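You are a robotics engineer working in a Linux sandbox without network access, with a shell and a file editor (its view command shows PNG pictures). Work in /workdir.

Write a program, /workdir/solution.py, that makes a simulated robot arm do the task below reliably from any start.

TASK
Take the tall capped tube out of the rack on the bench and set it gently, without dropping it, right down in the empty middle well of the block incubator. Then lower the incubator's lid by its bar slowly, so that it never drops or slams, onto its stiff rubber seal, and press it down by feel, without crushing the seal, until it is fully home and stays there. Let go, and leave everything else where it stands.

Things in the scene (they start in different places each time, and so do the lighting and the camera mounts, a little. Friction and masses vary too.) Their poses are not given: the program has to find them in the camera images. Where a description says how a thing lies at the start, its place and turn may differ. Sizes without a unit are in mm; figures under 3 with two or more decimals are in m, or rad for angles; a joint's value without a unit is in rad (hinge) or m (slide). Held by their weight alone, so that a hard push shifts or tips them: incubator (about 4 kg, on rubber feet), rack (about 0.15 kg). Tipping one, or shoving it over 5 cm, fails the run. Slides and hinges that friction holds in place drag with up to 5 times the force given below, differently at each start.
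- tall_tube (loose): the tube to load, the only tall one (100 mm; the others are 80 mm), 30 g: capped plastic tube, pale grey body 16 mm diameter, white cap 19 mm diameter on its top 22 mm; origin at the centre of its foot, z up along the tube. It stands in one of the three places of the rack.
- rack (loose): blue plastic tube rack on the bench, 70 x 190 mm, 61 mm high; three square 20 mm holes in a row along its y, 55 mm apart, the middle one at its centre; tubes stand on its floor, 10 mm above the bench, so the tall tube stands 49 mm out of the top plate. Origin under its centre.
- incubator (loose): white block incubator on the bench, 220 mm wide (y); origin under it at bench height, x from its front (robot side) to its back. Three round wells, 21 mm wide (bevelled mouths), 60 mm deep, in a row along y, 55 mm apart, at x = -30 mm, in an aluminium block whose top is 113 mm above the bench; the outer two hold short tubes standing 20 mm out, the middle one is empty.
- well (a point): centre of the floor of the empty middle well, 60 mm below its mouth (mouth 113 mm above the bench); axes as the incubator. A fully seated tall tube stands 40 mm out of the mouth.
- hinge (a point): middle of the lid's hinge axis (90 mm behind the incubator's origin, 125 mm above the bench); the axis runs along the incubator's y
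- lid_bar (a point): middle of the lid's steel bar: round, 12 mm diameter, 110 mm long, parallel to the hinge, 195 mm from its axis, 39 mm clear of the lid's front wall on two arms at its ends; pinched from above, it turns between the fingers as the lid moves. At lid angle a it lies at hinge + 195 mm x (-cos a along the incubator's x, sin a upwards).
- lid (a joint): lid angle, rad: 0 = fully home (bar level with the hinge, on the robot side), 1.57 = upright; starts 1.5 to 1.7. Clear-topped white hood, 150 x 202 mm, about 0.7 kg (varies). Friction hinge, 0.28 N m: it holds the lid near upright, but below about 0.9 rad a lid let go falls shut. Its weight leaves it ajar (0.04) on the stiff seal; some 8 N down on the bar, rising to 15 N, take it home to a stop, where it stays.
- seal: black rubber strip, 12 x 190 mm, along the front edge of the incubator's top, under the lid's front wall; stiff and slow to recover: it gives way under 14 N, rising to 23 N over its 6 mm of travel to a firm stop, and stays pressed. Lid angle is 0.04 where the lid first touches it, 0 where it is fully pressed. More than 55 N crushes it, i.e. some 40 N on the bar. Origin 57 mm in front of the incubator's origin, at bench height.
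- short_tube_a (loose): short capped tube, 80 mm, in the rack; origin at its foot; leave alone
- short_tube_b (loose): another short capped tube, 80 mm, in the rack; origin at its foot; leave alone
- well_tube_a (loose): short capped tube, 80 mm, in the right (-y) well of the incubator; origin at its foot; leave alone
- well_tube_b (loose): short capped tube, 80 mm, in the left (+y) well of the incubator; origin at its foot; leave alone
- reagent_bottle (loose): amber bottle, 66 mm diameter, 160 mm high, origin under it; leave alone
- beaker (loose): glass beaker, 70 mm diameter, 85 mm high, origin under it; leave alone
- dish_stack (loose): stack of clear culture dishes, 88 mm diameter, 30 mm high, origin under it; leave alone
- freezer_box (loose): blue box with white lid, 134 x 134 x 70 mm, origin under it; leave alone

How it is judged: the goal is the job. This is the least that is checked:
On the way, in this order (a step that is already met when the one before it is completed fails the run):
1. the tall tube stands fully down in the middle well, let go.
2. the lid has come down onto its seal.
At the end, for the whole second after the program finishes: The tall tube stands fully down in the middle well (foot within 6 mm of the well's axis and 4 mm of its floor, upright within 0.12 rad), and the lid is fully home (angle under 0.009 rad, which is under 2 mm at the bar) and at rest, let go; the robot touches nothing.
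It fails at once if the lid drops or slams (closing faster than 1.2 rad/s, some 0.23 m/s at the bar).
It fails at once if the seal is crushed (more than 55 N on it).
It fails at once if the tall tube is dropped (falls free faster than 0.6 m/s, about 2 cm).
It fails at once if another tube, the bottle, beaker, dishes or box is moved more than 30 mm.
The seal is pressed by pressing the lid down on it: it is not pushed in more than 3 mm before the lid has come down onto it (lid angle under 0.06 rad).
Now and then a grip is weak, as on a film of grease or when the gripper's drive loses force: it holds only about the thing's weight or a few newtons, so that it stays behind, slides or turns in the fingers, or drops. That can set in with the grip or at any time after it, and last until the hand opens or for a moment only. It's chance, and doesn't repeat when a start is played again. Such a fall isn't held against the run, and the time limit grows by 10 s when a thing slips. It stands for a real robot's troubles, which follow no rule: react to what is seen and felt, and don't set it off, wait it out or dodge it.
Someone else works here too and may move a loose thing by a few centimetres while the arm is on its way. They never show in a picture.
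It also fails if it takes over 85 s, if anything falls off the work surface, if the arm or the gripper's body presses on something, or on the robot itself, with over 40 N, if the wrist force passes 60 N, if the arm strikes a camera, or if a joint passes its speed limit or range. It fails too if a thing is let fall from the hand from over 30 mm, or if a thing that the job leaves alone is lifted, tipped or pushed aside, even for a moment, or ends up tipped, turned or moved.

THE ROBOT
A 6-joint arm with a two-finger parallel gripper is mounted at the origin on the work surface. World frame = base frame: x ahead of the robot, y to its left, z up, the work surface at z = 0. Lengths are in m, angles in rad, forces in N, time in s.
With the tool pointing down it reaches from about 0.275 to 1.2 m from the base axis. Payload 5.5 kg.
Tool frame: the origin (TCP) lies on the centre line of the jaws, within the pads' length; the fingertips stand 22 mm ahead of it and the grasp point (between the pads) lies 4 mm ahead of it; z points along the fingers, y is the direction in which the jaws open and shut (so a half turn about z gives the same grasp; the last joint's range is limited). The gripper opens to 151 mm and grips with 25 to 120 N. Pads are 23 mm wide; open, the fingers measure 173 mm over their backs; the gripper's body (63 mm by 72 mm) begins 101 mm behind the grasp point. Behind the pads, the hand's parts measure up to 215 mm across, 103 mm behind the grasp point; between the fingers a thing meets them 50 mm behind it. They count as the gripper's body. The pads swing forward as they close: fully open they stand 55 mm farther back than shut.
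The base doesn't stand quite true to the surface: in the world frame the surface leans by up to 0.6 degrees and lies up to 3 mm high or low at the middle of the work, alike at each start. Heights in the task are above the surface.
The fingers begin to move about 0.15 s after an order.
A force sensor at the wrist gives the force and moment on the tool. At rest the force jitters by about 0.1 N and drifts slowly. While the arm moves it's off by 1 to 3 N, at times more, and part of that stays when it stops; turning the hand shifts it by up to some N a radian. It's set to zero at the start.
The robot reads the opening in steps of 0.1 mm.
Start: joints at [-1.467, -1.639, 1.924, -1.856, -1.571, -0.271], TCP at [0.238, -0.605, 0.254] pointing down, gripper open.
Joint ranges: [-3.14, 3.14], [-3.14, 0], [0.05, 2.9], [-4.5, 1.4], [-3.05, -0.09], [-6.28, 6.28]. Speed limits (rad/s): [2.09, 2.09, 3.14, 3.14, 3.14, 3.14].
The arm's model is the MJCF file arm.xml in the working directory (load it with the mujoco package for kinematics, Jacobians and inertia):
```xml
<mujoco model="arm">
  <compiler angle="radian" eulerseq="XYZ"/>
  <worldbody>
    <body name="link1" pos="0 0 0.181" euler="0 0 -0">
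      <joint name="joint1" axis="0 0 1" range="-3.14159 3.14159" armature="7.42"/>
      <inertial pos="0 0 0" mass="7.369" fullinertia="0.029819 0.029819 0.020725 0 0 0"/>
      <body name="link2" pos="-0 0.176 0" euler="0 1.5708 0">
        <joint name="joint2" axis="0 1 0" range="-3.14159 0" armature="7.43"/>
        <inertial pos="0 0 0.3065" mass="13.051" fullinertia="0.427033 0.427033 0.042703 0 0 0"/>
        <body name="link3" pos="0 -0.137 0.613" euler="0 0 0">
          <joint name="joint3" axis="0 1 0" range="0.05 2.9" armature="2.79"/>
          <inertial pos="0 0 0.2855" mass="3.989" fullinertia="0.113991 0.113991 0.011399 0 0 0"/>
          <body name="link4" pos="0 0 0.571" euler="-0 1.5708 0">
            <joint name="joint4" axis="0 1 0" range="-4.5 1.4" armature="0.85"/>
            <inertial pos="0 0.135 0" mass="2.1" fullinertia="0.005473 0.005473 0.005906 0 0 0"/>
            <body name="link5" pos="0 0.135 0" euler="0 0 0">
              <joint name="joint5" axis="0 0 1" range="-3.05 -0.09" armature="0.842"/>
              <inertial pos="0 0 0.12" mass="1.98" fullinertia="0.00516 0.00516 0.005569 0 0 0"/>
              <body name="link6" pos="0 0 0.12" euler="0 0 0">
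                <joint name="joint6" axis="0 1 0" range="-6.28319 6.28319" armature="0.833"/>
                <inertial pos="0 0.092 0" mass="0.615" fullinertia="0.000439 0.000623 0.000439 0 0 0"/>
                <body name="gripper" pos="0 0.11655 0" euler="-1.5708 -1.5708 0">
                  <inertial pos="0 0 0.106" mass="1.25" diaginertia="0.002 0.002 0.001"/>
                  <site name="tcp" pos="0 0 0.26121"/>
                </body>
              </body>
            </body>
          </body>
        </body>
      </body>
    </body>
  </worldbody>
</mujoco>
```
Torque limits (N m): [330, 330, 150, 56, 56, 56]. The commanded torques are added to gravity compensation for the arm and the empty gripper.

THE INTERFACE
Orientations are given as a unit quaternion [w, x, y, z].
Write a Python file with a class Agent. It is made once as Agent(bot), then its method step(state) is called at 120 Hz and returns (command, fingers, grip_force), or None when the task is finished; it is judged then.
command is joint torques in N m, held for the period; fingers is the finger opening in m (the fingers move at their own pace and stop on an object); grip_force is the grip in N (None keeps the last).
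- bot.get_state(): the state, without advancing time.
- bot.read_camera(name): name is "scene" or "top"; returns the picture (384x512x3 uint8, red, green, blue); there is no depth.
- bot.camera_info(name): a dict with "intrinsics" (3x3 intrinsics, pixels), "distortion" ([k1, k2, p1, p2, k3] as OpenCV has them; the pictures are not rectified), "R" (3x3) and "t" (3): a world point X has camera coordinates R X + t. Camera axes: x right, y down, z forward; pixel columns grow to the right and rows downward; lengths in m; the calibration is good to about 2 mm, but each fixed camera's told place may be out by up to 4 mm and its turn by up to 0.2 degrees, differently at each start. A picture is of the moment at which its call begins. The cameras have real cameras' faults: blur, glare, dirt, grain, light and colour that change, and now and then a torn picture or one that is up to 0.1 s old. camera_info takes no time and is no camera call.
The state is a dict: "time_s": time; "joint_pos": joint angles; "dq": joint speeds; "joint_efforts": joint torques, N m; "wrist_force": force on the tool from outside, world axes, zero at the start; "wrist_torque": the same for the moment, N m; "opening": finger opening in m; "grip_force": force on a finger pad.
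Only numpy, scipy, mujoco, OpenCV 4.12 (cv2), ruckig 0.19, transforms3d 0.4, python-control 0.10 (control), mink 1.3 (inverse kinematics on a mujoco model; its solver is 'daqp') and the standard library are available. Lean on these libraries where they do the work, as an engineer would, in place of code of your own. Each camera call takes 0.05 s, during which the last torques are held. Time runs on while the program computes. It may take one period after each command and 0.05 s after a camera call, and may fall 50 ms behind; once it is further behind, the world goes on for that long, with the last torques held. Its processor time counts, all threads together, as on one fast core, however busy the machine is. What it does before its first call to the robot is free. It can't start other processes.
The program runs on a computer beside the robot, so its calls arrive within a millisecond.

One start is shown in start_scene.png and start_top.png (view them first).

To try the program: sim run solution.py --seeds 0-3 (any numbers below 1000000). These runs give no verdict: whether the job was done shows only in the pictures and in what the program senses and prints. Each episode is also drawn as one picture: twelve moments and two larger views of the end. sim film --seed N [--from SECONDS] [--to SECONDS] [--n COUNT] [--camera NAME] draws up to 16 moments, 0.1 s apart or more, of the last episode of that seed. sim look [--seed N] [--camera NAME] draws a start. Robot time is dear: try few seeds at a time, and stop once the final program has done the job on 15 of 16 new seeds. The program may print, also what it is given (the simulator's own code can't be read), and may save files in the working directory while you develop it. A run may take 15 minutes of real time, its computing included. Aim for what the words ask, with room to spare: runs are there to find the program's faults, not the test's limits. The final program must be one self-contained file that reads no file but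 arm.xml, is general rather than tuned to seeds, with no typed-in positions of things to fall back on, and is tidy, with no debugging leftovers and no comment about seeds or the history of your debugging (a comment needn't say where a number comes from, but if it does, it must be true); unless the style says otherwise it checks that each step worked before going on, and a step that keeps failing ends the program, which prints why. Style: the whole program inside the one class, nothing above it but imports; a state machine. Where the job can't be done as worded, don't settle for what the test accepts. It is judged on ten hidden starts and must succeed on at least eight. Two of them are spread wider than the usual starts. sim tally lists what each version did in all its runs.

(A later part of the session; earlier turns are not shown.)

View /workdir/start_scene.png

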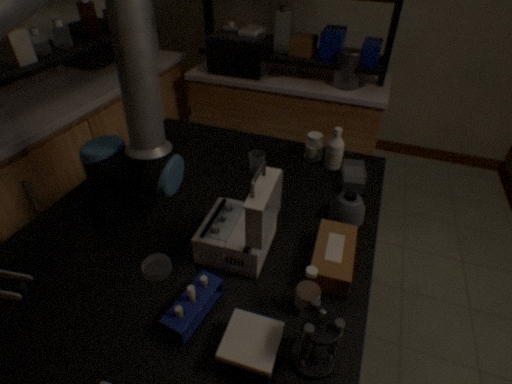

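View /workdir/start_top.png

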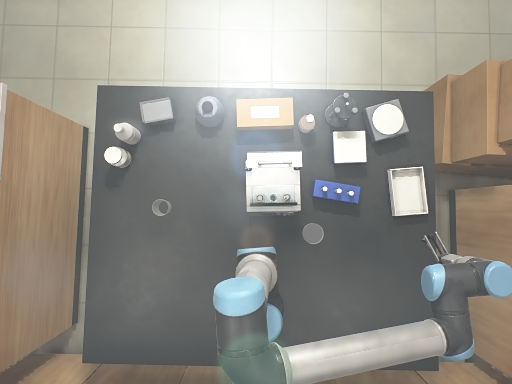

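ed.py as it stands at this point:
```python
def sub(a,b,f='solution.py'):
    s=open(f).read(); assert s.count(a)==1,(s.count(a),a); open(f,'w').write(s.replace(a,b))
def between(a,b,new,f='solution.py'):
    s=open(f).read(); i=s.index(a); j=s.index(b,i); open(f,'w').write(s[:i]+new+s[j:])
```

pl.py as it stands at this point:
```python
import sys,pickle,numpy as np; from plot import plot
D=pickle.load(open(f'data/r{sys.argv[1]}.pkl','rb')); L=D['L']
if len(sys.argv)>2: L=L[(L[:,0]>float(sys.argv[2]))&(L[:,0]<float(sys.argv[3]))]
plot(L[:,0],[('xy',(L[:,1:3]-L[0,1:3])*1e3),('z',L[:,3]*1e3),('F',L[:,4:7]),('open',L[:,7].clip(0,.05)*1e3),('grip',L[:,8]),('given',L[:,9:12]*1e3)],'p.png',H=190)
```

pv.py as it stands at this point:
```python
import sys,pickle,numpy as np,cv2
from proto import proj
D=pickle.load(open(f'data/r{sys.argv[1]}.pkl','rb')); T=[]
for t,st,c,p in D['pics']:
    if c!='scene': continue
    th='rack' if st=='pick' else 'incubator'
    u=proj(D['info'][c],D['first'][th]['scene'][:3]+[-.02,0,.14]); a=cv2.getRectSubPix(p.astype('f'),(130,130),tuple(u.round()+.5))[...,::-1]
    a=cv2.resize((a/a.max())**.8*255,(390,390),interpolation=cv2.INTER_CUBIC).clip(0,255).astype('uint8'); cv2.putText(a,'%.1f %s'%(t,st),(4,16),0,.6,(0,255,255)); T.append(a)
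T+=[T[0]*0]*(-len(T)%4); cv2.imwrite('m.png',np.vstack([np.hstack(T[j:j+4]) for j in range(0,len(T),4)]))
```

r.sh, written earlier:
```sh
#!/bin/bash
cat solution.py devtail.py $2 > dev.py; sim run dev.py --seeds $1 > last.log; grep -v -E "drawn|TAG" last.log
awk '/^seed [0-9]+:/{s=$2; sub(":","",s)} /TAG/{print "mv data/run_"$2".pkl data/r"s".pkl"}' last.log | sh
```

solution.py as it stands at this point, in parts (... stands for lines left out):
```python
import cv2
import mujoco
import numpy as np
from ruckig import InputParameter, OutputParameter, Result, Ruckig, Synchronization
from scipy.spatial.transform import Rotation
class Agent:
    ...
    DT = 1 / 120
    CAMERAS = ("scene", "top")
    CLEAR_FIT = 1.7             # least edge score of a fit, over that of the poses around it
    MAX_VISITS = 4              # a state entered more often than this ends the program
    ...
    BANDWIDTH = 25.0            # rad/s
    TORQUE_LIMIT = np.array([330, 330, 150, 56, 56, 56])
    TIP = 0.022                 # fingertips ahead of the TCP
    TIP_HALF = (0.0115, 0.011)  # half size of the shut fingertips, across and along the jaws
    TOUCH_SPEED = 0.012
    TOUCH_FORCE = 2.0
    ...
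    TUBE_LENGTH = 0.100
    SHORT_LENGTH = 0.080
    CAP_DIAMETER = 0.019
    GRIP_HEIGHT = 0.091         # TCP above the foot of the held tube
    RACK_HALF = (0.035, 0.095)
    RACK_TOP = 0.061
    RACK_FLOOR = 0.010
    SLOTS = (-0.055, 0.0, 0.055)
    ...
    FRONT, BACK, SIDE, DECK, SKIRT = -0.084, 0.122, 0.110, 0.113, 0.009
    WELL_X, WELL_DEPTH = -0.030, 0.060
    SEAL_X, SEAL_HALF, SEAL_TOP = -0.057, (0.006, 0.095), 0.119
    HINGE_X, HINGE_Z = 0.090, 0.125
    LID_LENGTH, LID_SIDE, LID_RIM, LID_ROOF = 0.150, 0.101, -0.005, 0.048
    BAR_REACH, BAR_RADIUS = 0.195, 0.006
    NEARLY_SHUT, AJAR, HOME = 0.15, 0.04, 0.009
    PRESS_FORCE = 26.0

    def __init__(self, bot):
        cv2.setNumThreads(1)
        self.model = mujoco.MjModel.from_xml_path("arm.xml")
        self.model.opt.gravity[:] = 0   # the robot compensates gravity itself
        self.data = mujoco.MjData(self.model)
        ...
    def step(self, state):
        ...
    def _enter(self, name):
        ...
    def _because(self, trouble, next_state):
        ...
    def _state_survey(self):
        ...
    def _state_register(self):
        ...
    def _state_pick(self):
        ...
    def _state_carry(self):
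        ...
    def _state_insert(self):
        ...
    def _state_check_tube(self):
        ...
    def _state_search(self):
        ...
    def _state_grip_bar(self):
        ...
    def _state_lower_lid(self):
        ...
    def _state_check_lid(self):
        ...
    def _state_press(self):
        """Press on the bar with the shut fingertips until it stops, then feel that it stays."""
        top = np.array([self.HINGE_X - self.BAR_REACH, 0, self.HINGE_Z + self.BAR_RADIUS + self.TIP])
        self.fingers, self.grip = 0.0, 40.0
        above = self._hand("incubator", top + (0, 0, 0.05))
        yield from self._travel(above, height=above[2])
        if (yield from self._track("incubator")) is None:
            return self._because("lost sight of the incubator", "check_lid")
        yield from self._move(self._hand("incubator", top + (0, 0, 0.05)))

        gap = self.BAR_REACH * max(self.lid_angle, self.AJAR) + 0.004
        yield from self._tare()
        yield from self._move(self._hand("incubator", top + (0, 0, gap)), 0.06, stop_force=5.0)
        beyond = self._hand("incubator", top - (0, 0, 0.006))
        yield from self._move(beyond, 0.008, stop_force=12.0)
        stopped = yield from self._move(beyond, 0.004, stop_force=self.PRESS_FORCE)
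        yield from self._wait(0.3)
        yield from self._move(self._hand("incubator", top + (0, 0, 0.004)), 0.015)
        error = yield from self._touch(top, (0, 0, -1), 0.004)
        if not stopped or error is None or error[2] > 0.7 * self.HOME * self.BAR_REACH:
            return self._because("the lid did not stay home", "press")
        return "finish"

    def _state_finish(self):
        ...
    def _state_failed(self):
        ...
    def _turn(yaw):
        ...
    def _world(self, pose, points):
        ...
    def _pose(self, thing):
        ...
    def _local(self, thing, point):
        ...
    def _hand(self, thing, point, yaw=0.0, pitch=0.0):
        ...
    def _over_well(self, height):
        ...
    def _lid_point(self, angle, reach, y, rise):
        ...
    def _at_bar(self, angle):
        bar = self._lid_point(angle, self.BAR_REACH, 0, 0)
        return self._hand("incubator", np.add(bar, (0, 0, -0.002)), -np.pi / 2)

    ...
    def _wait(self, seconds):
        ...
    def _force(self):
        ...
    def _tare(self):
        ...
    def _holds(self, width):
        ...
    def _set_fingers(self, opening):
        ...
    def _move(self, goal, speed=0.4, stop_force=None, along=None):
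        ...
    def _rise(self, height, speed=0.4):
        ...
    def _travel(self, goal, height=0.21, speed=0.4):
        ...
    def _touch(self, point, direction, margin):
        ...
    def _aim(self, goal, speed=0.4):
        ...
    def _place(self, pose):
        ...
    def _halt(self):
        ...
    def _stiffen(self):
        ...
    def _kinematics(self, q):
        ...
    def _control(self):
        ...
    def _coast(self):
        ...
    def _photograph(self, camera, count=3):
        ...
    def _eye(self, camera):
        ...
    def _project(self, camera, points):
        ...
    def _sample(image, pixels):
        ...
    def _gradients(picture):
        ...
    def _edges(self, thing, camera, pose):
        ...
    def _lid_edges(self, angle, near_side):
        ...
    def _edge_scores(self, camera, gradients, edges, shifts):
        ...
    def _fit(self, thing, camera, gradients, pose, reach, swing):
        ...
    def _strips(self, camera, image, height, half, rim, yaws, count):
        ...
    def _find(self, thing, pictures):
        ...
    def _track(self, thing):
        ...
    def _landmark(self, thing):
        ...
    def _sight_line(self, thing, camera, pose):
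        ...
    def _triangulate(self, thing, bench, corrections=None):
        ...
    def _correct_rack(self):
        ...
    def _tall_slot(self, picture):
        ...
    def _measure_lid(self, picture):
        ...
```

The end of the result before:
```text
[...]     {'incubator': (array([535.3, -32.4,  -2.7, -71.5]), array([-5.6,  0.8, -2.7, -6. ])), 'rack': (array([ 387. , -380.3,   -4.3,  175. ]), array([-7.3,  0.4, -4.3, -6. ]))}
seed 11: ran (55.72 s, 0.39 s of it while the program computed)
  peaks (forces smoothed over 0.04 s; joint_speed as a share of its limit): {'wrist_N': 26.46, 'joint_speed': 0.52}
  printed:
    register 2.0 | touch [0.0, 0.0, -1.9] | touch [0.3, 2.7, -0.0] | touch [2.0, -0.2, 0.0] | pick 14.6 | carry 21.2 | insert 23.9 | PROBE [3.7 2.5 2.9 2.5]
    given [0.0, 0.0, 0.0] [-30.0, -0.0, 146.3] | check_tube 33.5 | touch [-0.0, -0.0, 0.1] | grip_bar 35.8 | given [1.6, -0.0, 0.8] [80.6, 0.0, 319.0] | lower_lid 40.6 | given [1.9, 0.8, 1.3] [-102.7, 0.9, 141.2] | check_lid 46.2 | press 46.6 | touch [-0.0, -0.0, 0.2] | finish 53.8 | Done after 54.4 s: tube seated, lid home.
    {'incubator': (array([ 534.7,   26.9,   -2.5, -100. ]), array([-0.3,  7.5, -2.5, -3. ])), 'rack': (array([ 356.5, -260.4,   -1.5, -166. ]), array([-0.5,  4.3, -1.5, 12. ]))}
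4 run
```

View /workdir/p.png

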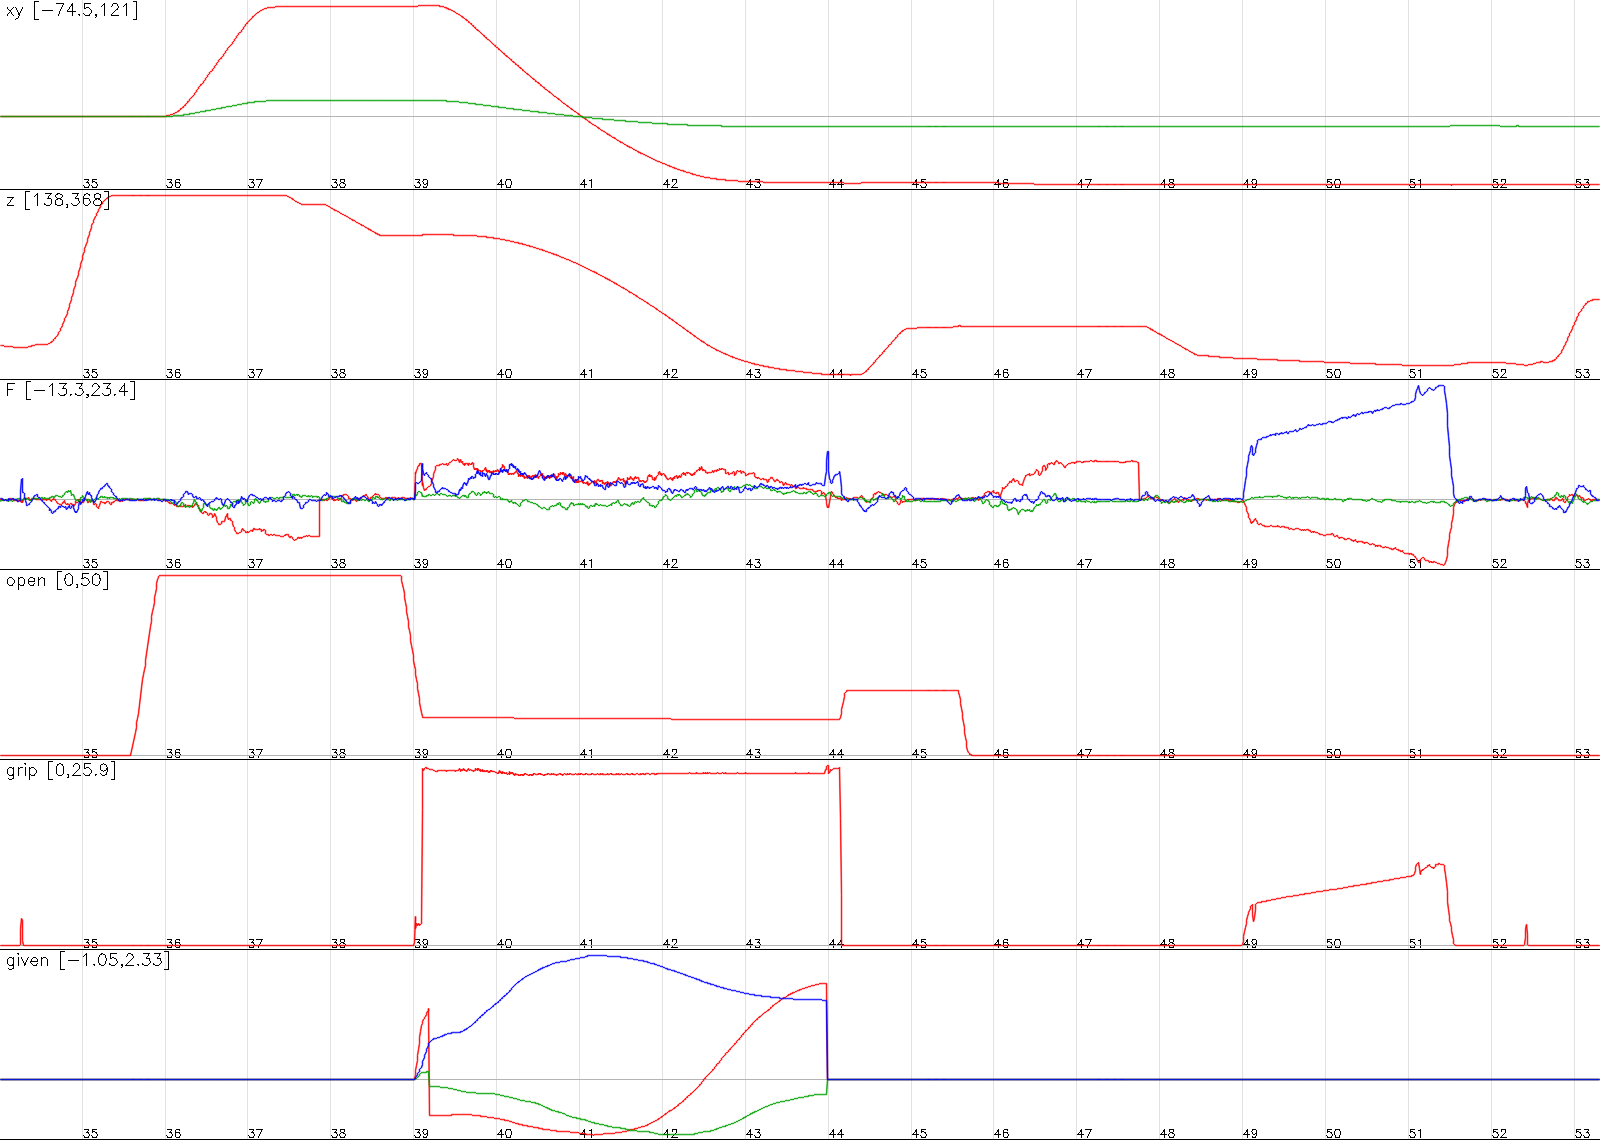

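```bash
cd /workdir; cat > e4.py <<'E'
from ed import *
sub('''        yield from self._move(beyond, 0.008, stop_force=12.0)
        stopped = yield from self._move(beyond, 0.004, stop_force=self.PRESS_FORCE)
        yield from self._wait(0.3)
''','''        self.mobility = np.diag([0.0005, 0.0005, 0])
        yield from self._move(beyond, 0.008, stop_force=12.0)
        stopped = yield from self._move(beyond, 0.004, self.PRESS_FORCE, along=(0, 0, -1))
        yield from self._wait(0.3)
        self._stiffen()
''')
sub('''        yield from self._move(self._hand("incubator", top + (0, 0, 0.004)), 0.015)
''','''        yield from self._rise(self.tcp[2] + 0.004, 0.015)
''')
sub('(0, 0, -0.002)','(0, 0, -0.004)')
sub('PRESS_FORCE = 26.0','PRESS_FORCE = 27.0')
E
python e4.py; ./r.sh 12-23; python pl.py 12 12 90
```

View /workdir/p.png

```text
seed 12: ran (60.38 s, 0.42 s of it while the program computed)
  peaks (forces smoothed over 0.04 s; joint_speed as a share of its limit): {'wrist_N': 4.34, 'joint_speed': 0.47}
  printed:
    register 2.0 | touch [0.0, 0.0, -0.9] | touch [0.1, 1.6, -0.0] | touch [-4.7, 0.3, -0.0] | pick 14.7 | carry 20.9 | insert 24.5 | given [-0.1, 0.0, 0.0] [-30.1, 0.0, 144.8] | check_tube 29.0 | touch [-0.0, -0.0, 0.1] | grip_bar 31.4 | press 32.8 | given [0.0, -0.0, 0.0] [-105.0, 0.0, 147.0] | 39.5 s, press: the lid did not stay home
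    touch None | press 39.5 | given [0.0, 0.0, 0.0] [-105.0, 0.0, 147.0] | 45.9 s, press: the lid did not stay home
    touch None | press 45.9 | given [0.0, 0.0, 0.0] [-105.0, 0.0, 147.0] | 52.4 s, press: the lid did not stay home
    touch None | press 52.4 | given [0.0, 0.0, 0.0] [-105.0, -0.0, 147.0] | 58.8 s, press: the lid did not stay home
    touch None | press 58.8 | given [0.0, 0.0, 0.0] [-105.0, -0.0, 152.9] | Giving up: 'press' keeps failing: the lid did not stay home
    {'incubator': (array([587.1, 218.3,  -1.9, -62.5]), array([-8.8, 11.6, -1.9, -6. ])), 'rack': (array([ 421.7, -378.4,   -3.5, -286. ]), array([-8.6,  5.6, -3.5, -3. ]))}
seed 13: ran (50.85 s, 0.34 s of it while the program computed)
  peaks (forces smoothed over 0.04 s; joint_speed as a share of its limit): {'wrist_N': 27.54, 'joint_speed': 0.52}
  printed:
    register 2.0 | touch [0.0, 0.0, -2.0] | touch [0.0, 0.2, -0.0] | touch [-3.0, 0.0, -0.0] | pick 14.6 | carry 21.2 | insert 24.0 | given [0.0, 0.0, 0.0] [-30.0, 0.0, 147.5] | check_tube 28.3 | touch [-0.0, -0.0, 0.1] | grip_bar 30.7 | given [1.4, 0.0, 0.7] [76.3, 0.1, 316.6] | lower_lid 35.4 | given [1.9, 3.4, 1.0] [-102.6, 3.4, 138.8] | check_lid 41.0 | press 41.4 | given [-0.9, 0.1, 0.0] [-105.6, 0.0, 152.5] | touch [-0.0, -0.0, 0.1] | finish 48.9 | Done after 49.5 s: tube seated, lid home.
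    {'incubator': (array([549.1,  55.7,  -2.4, -16.5]), array([-2.4,  5.3, -2.4, 12. ])), 'rack': (array([ 417.1, -290.2,   -0.6, -459. ]), array([-2.6,  0.4, -0.6, 18. ]))}
seed 14: ran (52.37 s, 0.4 s of it while the program computed)
  peaks (forces smoothed over 0.04 s; joint_speed as a share of its limit): {'wrist_N': 28.71, 'joint_speed': 0.53}
  printed:
    register 2.0 | touch [0.0, 0.0, -1.3] | touch [0.4, -2.2, 0.0] | touch [0.2, 0.0, 0.0] | pick 15.2 | carry 21.3 | insert 24.6 | given [0.0, 0.0, 0.0] [-29.9, -0.0, 148.2] | check_tube 28.9 | touch [-0.0, -0.0, 0.0] | grip_bar 31.2 | given [0.9, 0.2, 0.5] [73.8, 0.0, 316.1] | lower_lid 35.9 | given [1.5, 1.2, 0.8] [-102.7, 0.8, 138.4] | check_lid 41.5 | press 41.9 | given [-1.0, 0.0, 0.0] [-105.6, 0.1, 152.3] | touch [-0.0, -0.0, 0.0] | finish 50.4 | Done after 51.1 s: tube seated, lid home.
    {'incubator': (array([460.7, 158.7,  -1.7, 172.5]), array([ -1.7,   0.8,  -1.7, -18. ])), 'rack': (array([ 487.8, -388. ,   -0.4,  -95. ]), array([-0.5, -0.7, -0.4,  3. ]))}
seed 15: ran (53.27 s, 0.35 s of it while the program computed)
  peaks (forces smoothed over 0.04 s; joint_speed as a share of its limit): {'wrist_N': 28.15, 'joint_speed': 0.51}
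  printed:
    register 2.0 | touch [0.0, 0.0, -0.9] | touch [-0.1, -0.7, 0.0] | touch [-1.4, 0.1, -0.0] | pick 15.2 | carry 21.5 | insert 25.1 | given [-0.0, -0.0, 0.0] [-30.0, -0.0, 146.3] | check_tube 29.5 | touch [-0.0, -0.0, 0.1] | grip_bar 31.9 | given [1.2, -0.1, 0.8] [103.3, 0.0, 316.9] | lower_lid 36.5 | given [1.9, 0.9, 2.0] [-102.7, 1.1, 139.8] | check_lid 42.5 | press 42.8 | given [-1.1, -0.0, 0.0] [-105.7, 0.0, 152.4] | touch [-0.0, -0.0, 0.1] | finish 51.3 | Done after 52.0 s: tube seated, lid home.
    {'incubator': (array([ 536.9,  257.5,   -1.5, -103. ]), array([ -5.3,   4.9,  -1.5, -12. ])), 'rack': (array([ 512.3, -361. ,   -2.3,  -34. ]), array([-3.4,  2.7, -2.3, 12. ]))}
seed 16: ran (50.06 s, 0.34 s of it while the program computed)
  peaks (forces smoothed over 0.04 s; joint_speed as a share of its limit): {'wrist_N': 29.06, 'joint_speed': 0.52}
  printed:
    register 2.0 | touch [0.0, 0.0, -2.2] | touch [0.1, 4.4, -0.0] | touch [-3.3, 0.1, -0.0] | pick 14.2 | carry 19.8 | insert 22.5 | given [0.1, -0.0, 0.0] [-30.0, -0.0, 139.0] | check_tube 27.5 | touch [-0.0, -0.0, 0.1] | grip_bar 29.9 | given [0.9, 0.0, 0.7] [91.2, -0.1, 316.9] | lower_lid 34.6 | given [1.8, -2.0, 1.3] [-102.6, -2.0, 138.8] | check_lid 40.5 | press 40.8 | given [-1.2, 0.1, 0.0] [-105.7, -0.0, 152.4] | touch [-0.0, -0.0, 0.1] | finish 48.1 | Done after 48.8 s: tube seated, lid home.
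    {'incubator': (array([593.4,  66.7,  -2.5, -15. ]), array([ -7.6,   5. ,  -2.5, -15. ])), 'rack': (array([ 506.3, -272.9,   -1.8,  437. ]), array([-6.4,  1.8, -1.8,  0. ]))}
seed 17: ran (50.93 s, 0.34 s of it while the program computed)
  peaks (forces smoothed over 0.04 s; joint_speed as a share of its limit): {'wrist_N': 28.69, 'joint_speed': 0.52}
  printed:
    register 2.0 | touch [0.0, 0.0, -1.5] | touch [0.1, -3.4, 0.0] | touch [0.1, 0.0, 0.0] | pick 15.1 | carry 21.6 | insert 23.9 | given [-0.0, 0.0, 0.0] [-29.9, 0.0, 143.3] | check_tube 28.5 | touch [-0.0, -0.0, 0.1] | grip_bar 30.9 | given [1.3, 0.0, 0.9] [84.0, -0.0, 317.1] | lower_lid 35.6 | given [1.8, 2.7, 1.4] [-102.6, 2.6, 139.1] | check_lid 41.3 | press 41.6 | given [-1.1, 0.1, 0.0] [-105.6, -0.0, 152.4] | touch [-0.0, -0.0, 0.1] | finish 49.0 | Done after 49.6 s: tube seated, lid home.
    {'incubator': (array([574.6,  58.1,  -2.5,  15. ]), array([-4.7,  4.8, -2.5,  6. ])), 'rack': (array([ 457.3, -215.7,   -4.3,  166. ]), array([ -6.1,   4.7,  -4.3, -12. ]))}
seed 18: ran (51.25 s, 0.33 s of it while the program computed)
  peaks (forces smoothed over 0.04 s; joint_speed as a share of its limit): {'wrist_N': 28.21, 'joint_speed': 0.51}
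  printed:
    register 2.0 | touch [0.0, 0.0, -1.2] | touch [0.0, 0.3, -0.0] | touch [-5.8, 0.5, -0.0] | pick 14.6 | carry 20.7 | insert 23.9 | given [-0.0, 0.0, 0.0] [-30.0, 0.0, 143.5] | check_tube 28.6 | touch [-0.0, -0.0, 0.1] | grip_bar 30.9 | given [2.2, -0.1, 1.2] [93.0, 0.0, 317.9] | lower_lid 35.6 | given [1.8, 0.1, 2.1] [-102.7, 0.2, 139.9] | check_lid 41.5 | press 41.8 | given [-0.9, 0.0, 0.0] [-105.6, 0.0, 152.5] | touch [-0.0, -0.0, 0.2] | finish 49.3 | Done after 50.0 s: tube seated, lid home.
    {'incubator': (array([525.8, 198.8,  -1.8, -94. ]), array([-9.8,  5.2, -1.8, -3. ])), 'rack': (array([ 497. , -312.2,   -4.9, -117. ]), array([ -9.3,   4.4,  -4.9, -12. ]))}
seed 19: ran (51.83 s, 0.36 s of it while the program computed)
  peaks (forces smoothed over 0.04 s; joint_speed as a share of its limit): {'wrist_N': 28.73, 'joint_speed': 0.53}
  printed:
    register 2.0 | touch [0.0, 0.0, -1.5] | touch [0.2, -1.4, 0.0] | touch [-2.1, -0.3, -0.0] | pick 14.8 | carry 21.4 | insert 24.4 | given [-0.0, 0.0, 0.0] [-30.0, 0.0, 150.9] | check_tube 28.4 | touch [-0.0, -0.0, 0.1] | grip_bar 30.7 | given [1.5, 0.3, 0.9] [82.3, -0.0, 317.1] | lower_lid 35.4 | given [1.4, 2.1, 1.5] [-102.7, 1.8, 139.0] | check_lid 41.1 | press 41.4 | given [-1.0, 0.0, 0.0] [-105.6, 0.0, 152.3] | touch [-0.0, -0.0, 0.0] | finish 49.9 | Done after 50.5 s: tube seated, lid home.
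    {'incubator': (array([467.4, 104.7,  -1.9, 159. ]), array([-0.8,  3.3, -1.9, -6. ])), 'rack': (array([ 369.8, -260.8,   -0.8, -385. ]), array([-0.2,  0.9, -0.8,  0. ]))}
seed 20: ran (50.3 s, 0.38 s of it while the program computed)
  peaks (forces smoothed over 0.04 s; joint_speed as a share of its limit): {'wrist_N': 28.98, 'joint_speed': 0.52}
  printed:
    register 2.0 | touch [0.0, 0.0, -1.7] | touch [-0.3, 5.4, -0.0] | touch [-2.9, -0.2, -0.0] | pick 14.2 | carry 20.9 | insert 23.5 | given [-0.0, 0.0, 0.0] [-29.9, -0.0, 146.4] | check_tube 27.9 | touch [-0.0, -0.0, 0.1] | grip_bar 30.3 | given [0.6, 0.0, 0.5] [75.3, -0.0, 316.1] | lower_lid 35.0 | given [1.6, 1.7, 0.8] [-102.7, 1.6, 138.4] | check_lid 40.6 | press 41.0 | given [-1.1, 0.1, 0.0] [-105.6, -0.0, 152.4] | touch [-0.0, -0.0, 0.1] | finish 48.4 | Done after 49.0 s: tube seated, lid home.
    {'incubator': (array([508.9,  74.1,  -2.2,  62.5]), array([-7. ,  8.8, -2.2,  0. ])), 'rack': (array([ 438. , -313.9,   -1.5,  194. ]), array([-5.6,  4.1, -1.5,  6. ]))}
seed 21: ran (51.72 s, 0.41 s of it while the program computed)
  peaks (forces smoothed over 0.04 s; joint_speed as a share of its limit): {'wrist_N': 28.37, 'joint_speed': 0.51}
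  printed:
    register 2.0 | touch [0.0, 0.0, -2.1] | touch [-0.4, -4.8, 0.0] | touch [-2.8, 0.3, -0.0] | pick 15.1 | The rack has been moved by 68 mm.
    The rack has been moved by 67 mm.
    carry 22.4 | insert 24.7 | given [-0.0, 0.0, 0.0] [-30.0, -0.0, 146.3] | check_tube 29.1 | touch [-0.0, -0.0, 0.1] | grip_bar 31.5 | given [1.3, -0.1, 0.6] [80.2, -0.0, 316.8] | lower_lid 36.1 | given [1.8, 0.3, 1.1] [-102.7, 0.4, 139.0] | check_lid 41.8 | press 42.1 | given [-1.0, 0.1, 0.0] [-105.6, -0.0, 152.5] | touch [-0.0, -0.0, 0.1] | finish 49.8 | Done after 50.4 s: tube seated, lid home.
    {'incubator': (array([582.9,  88.6,  -2.4, -91. ]), array([-2.4, -1.3, -2.4, -3. ])), 'rack': (array([ 615.7, -182.3,   -1.8, -258. ]), array([-2.2, -2. , -1.8,  6. ]))}
seed 22: ran (18.82 s, 0.35 s of it while the program computed)
  peaks (forces smoothed over 0.04 s; joint_speed as a share of its limit): {'wrist_N': 4.74, 'joint_speed': 0.49}
  printed:
    register 2.0 | touch [0.0, 0.0, -1.9] | touch [-0.1, 1.3, -0.0] | touch [-1.1, -0.1, -0.0] | pick 14.7 | 17.2 s, pick: no tall tube in the rack
    search 17.2 | failed 17.2 | given [0.0, 0.0, 0.0] [60.1, -244.4, 167.1] | Giving up: no tall tube in the rack
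    {'incubator': (array([506.9, 109. ,  -2.1, 106. ]), array([-2.3,  2.6, -2.1,  9. ])), 'rack': (array([ 592.6, -127.7,   -1.9,  464. ]), array([-1.1,  1.7, -1.9,  6. ]))}
seed 23: ran (51.5 s, 0.41 s of it while the program computed)
  peaks (forces smoothed over 0.04 s; joint_speed as a share of its limit): {'wrist_N': 29.11, 'joint_speed': 0.51}
  printed:
    register 2.0 | touch [0.0, 0.0, -1.7] | touch [0.3, 3.6, -0.0] | touch [-3.0, 0.3, -0.0] | pick 14.6 | carry 21.6 | insert 24.5 | given [0.0, 0.0, 0.0] [-29.9, 0.0, 146.3] | check_tube 28.9 | touch [-0.0, -0.0, 0.1] | grip_bar 31.3 | given [1.3, -0.1, 0.9] [101.5, -0.0, 317.1] | lower_lid 36.0 | given [1.8, -0.2, 2.0] [-102.7, -0.0, 139.8] | check_lid 41.9 | press 42.2 | given [-1.2, -0.0, 0.0] [-105.6, 0.0, 152.4] | touch [-0.0, -0.0, 0.1] | finish 49.5 | Done after 50.2 s: tube seated, lid home.
    {'incubator': (array([512. , 206.3,  -1.7, -84.5]), array([-3.5,  3.9, -1.7,  9. ])), 'rack': (array([ 463.1, -268.9,   -1.6, -129. ]), array([-2.9,  1.4, -1.6, -3. ]))}
12 run
```

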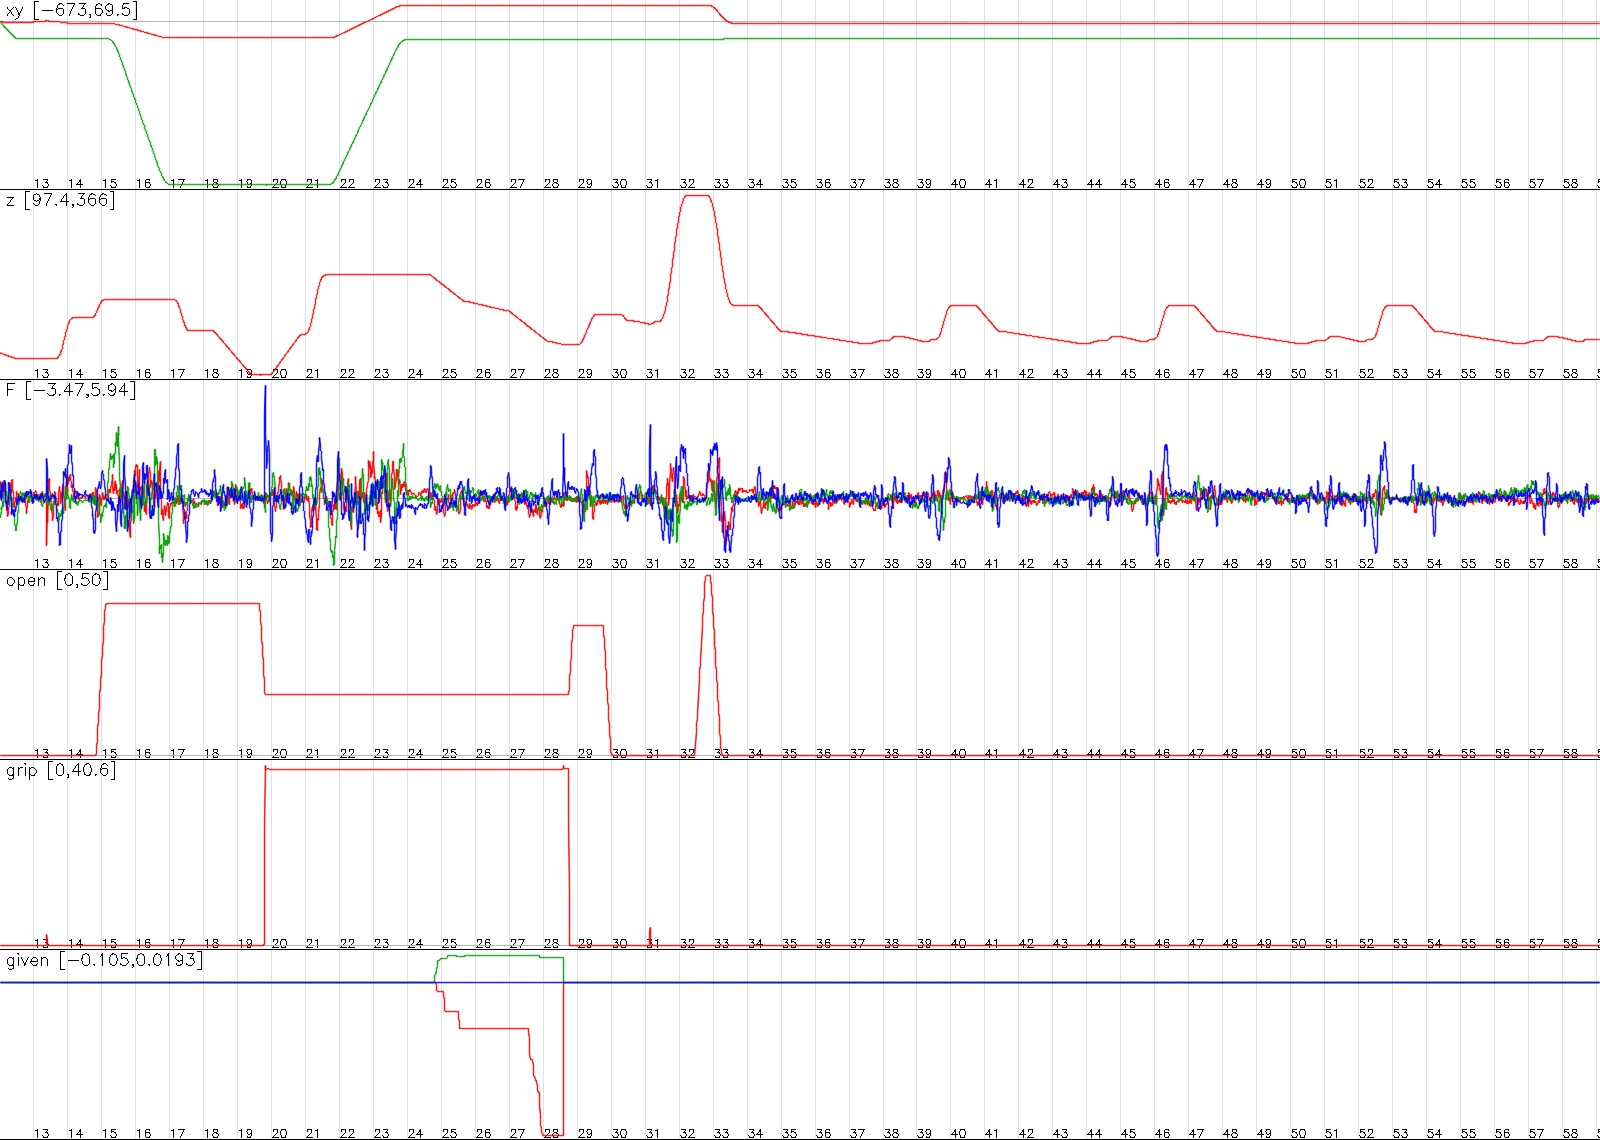

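```bash
cd /workdir; python pv.py 12; cp m.png a.png; python pv.py 21; cp m.png b.png; python pv.py 22; python -c "
import cv2,numpy as np
cv2.imwrite('m.png',np.vstack([cv2.imread('a.png')[390:780],cv2.imread('b.png')[:780],cv2.imread('m.png')]))"; python pl.py 16 16 30; cp p.png a.png; python pl.py 19 17 30;  python -c "
import cv2,numpy as np
cv2.imwrite('p.png',np.vstack([cv2.imread('a.png')[190:950],cv2.imread('p.png')[190:950]]))"
```

View /workdir/m.png

View /workdir/p.png

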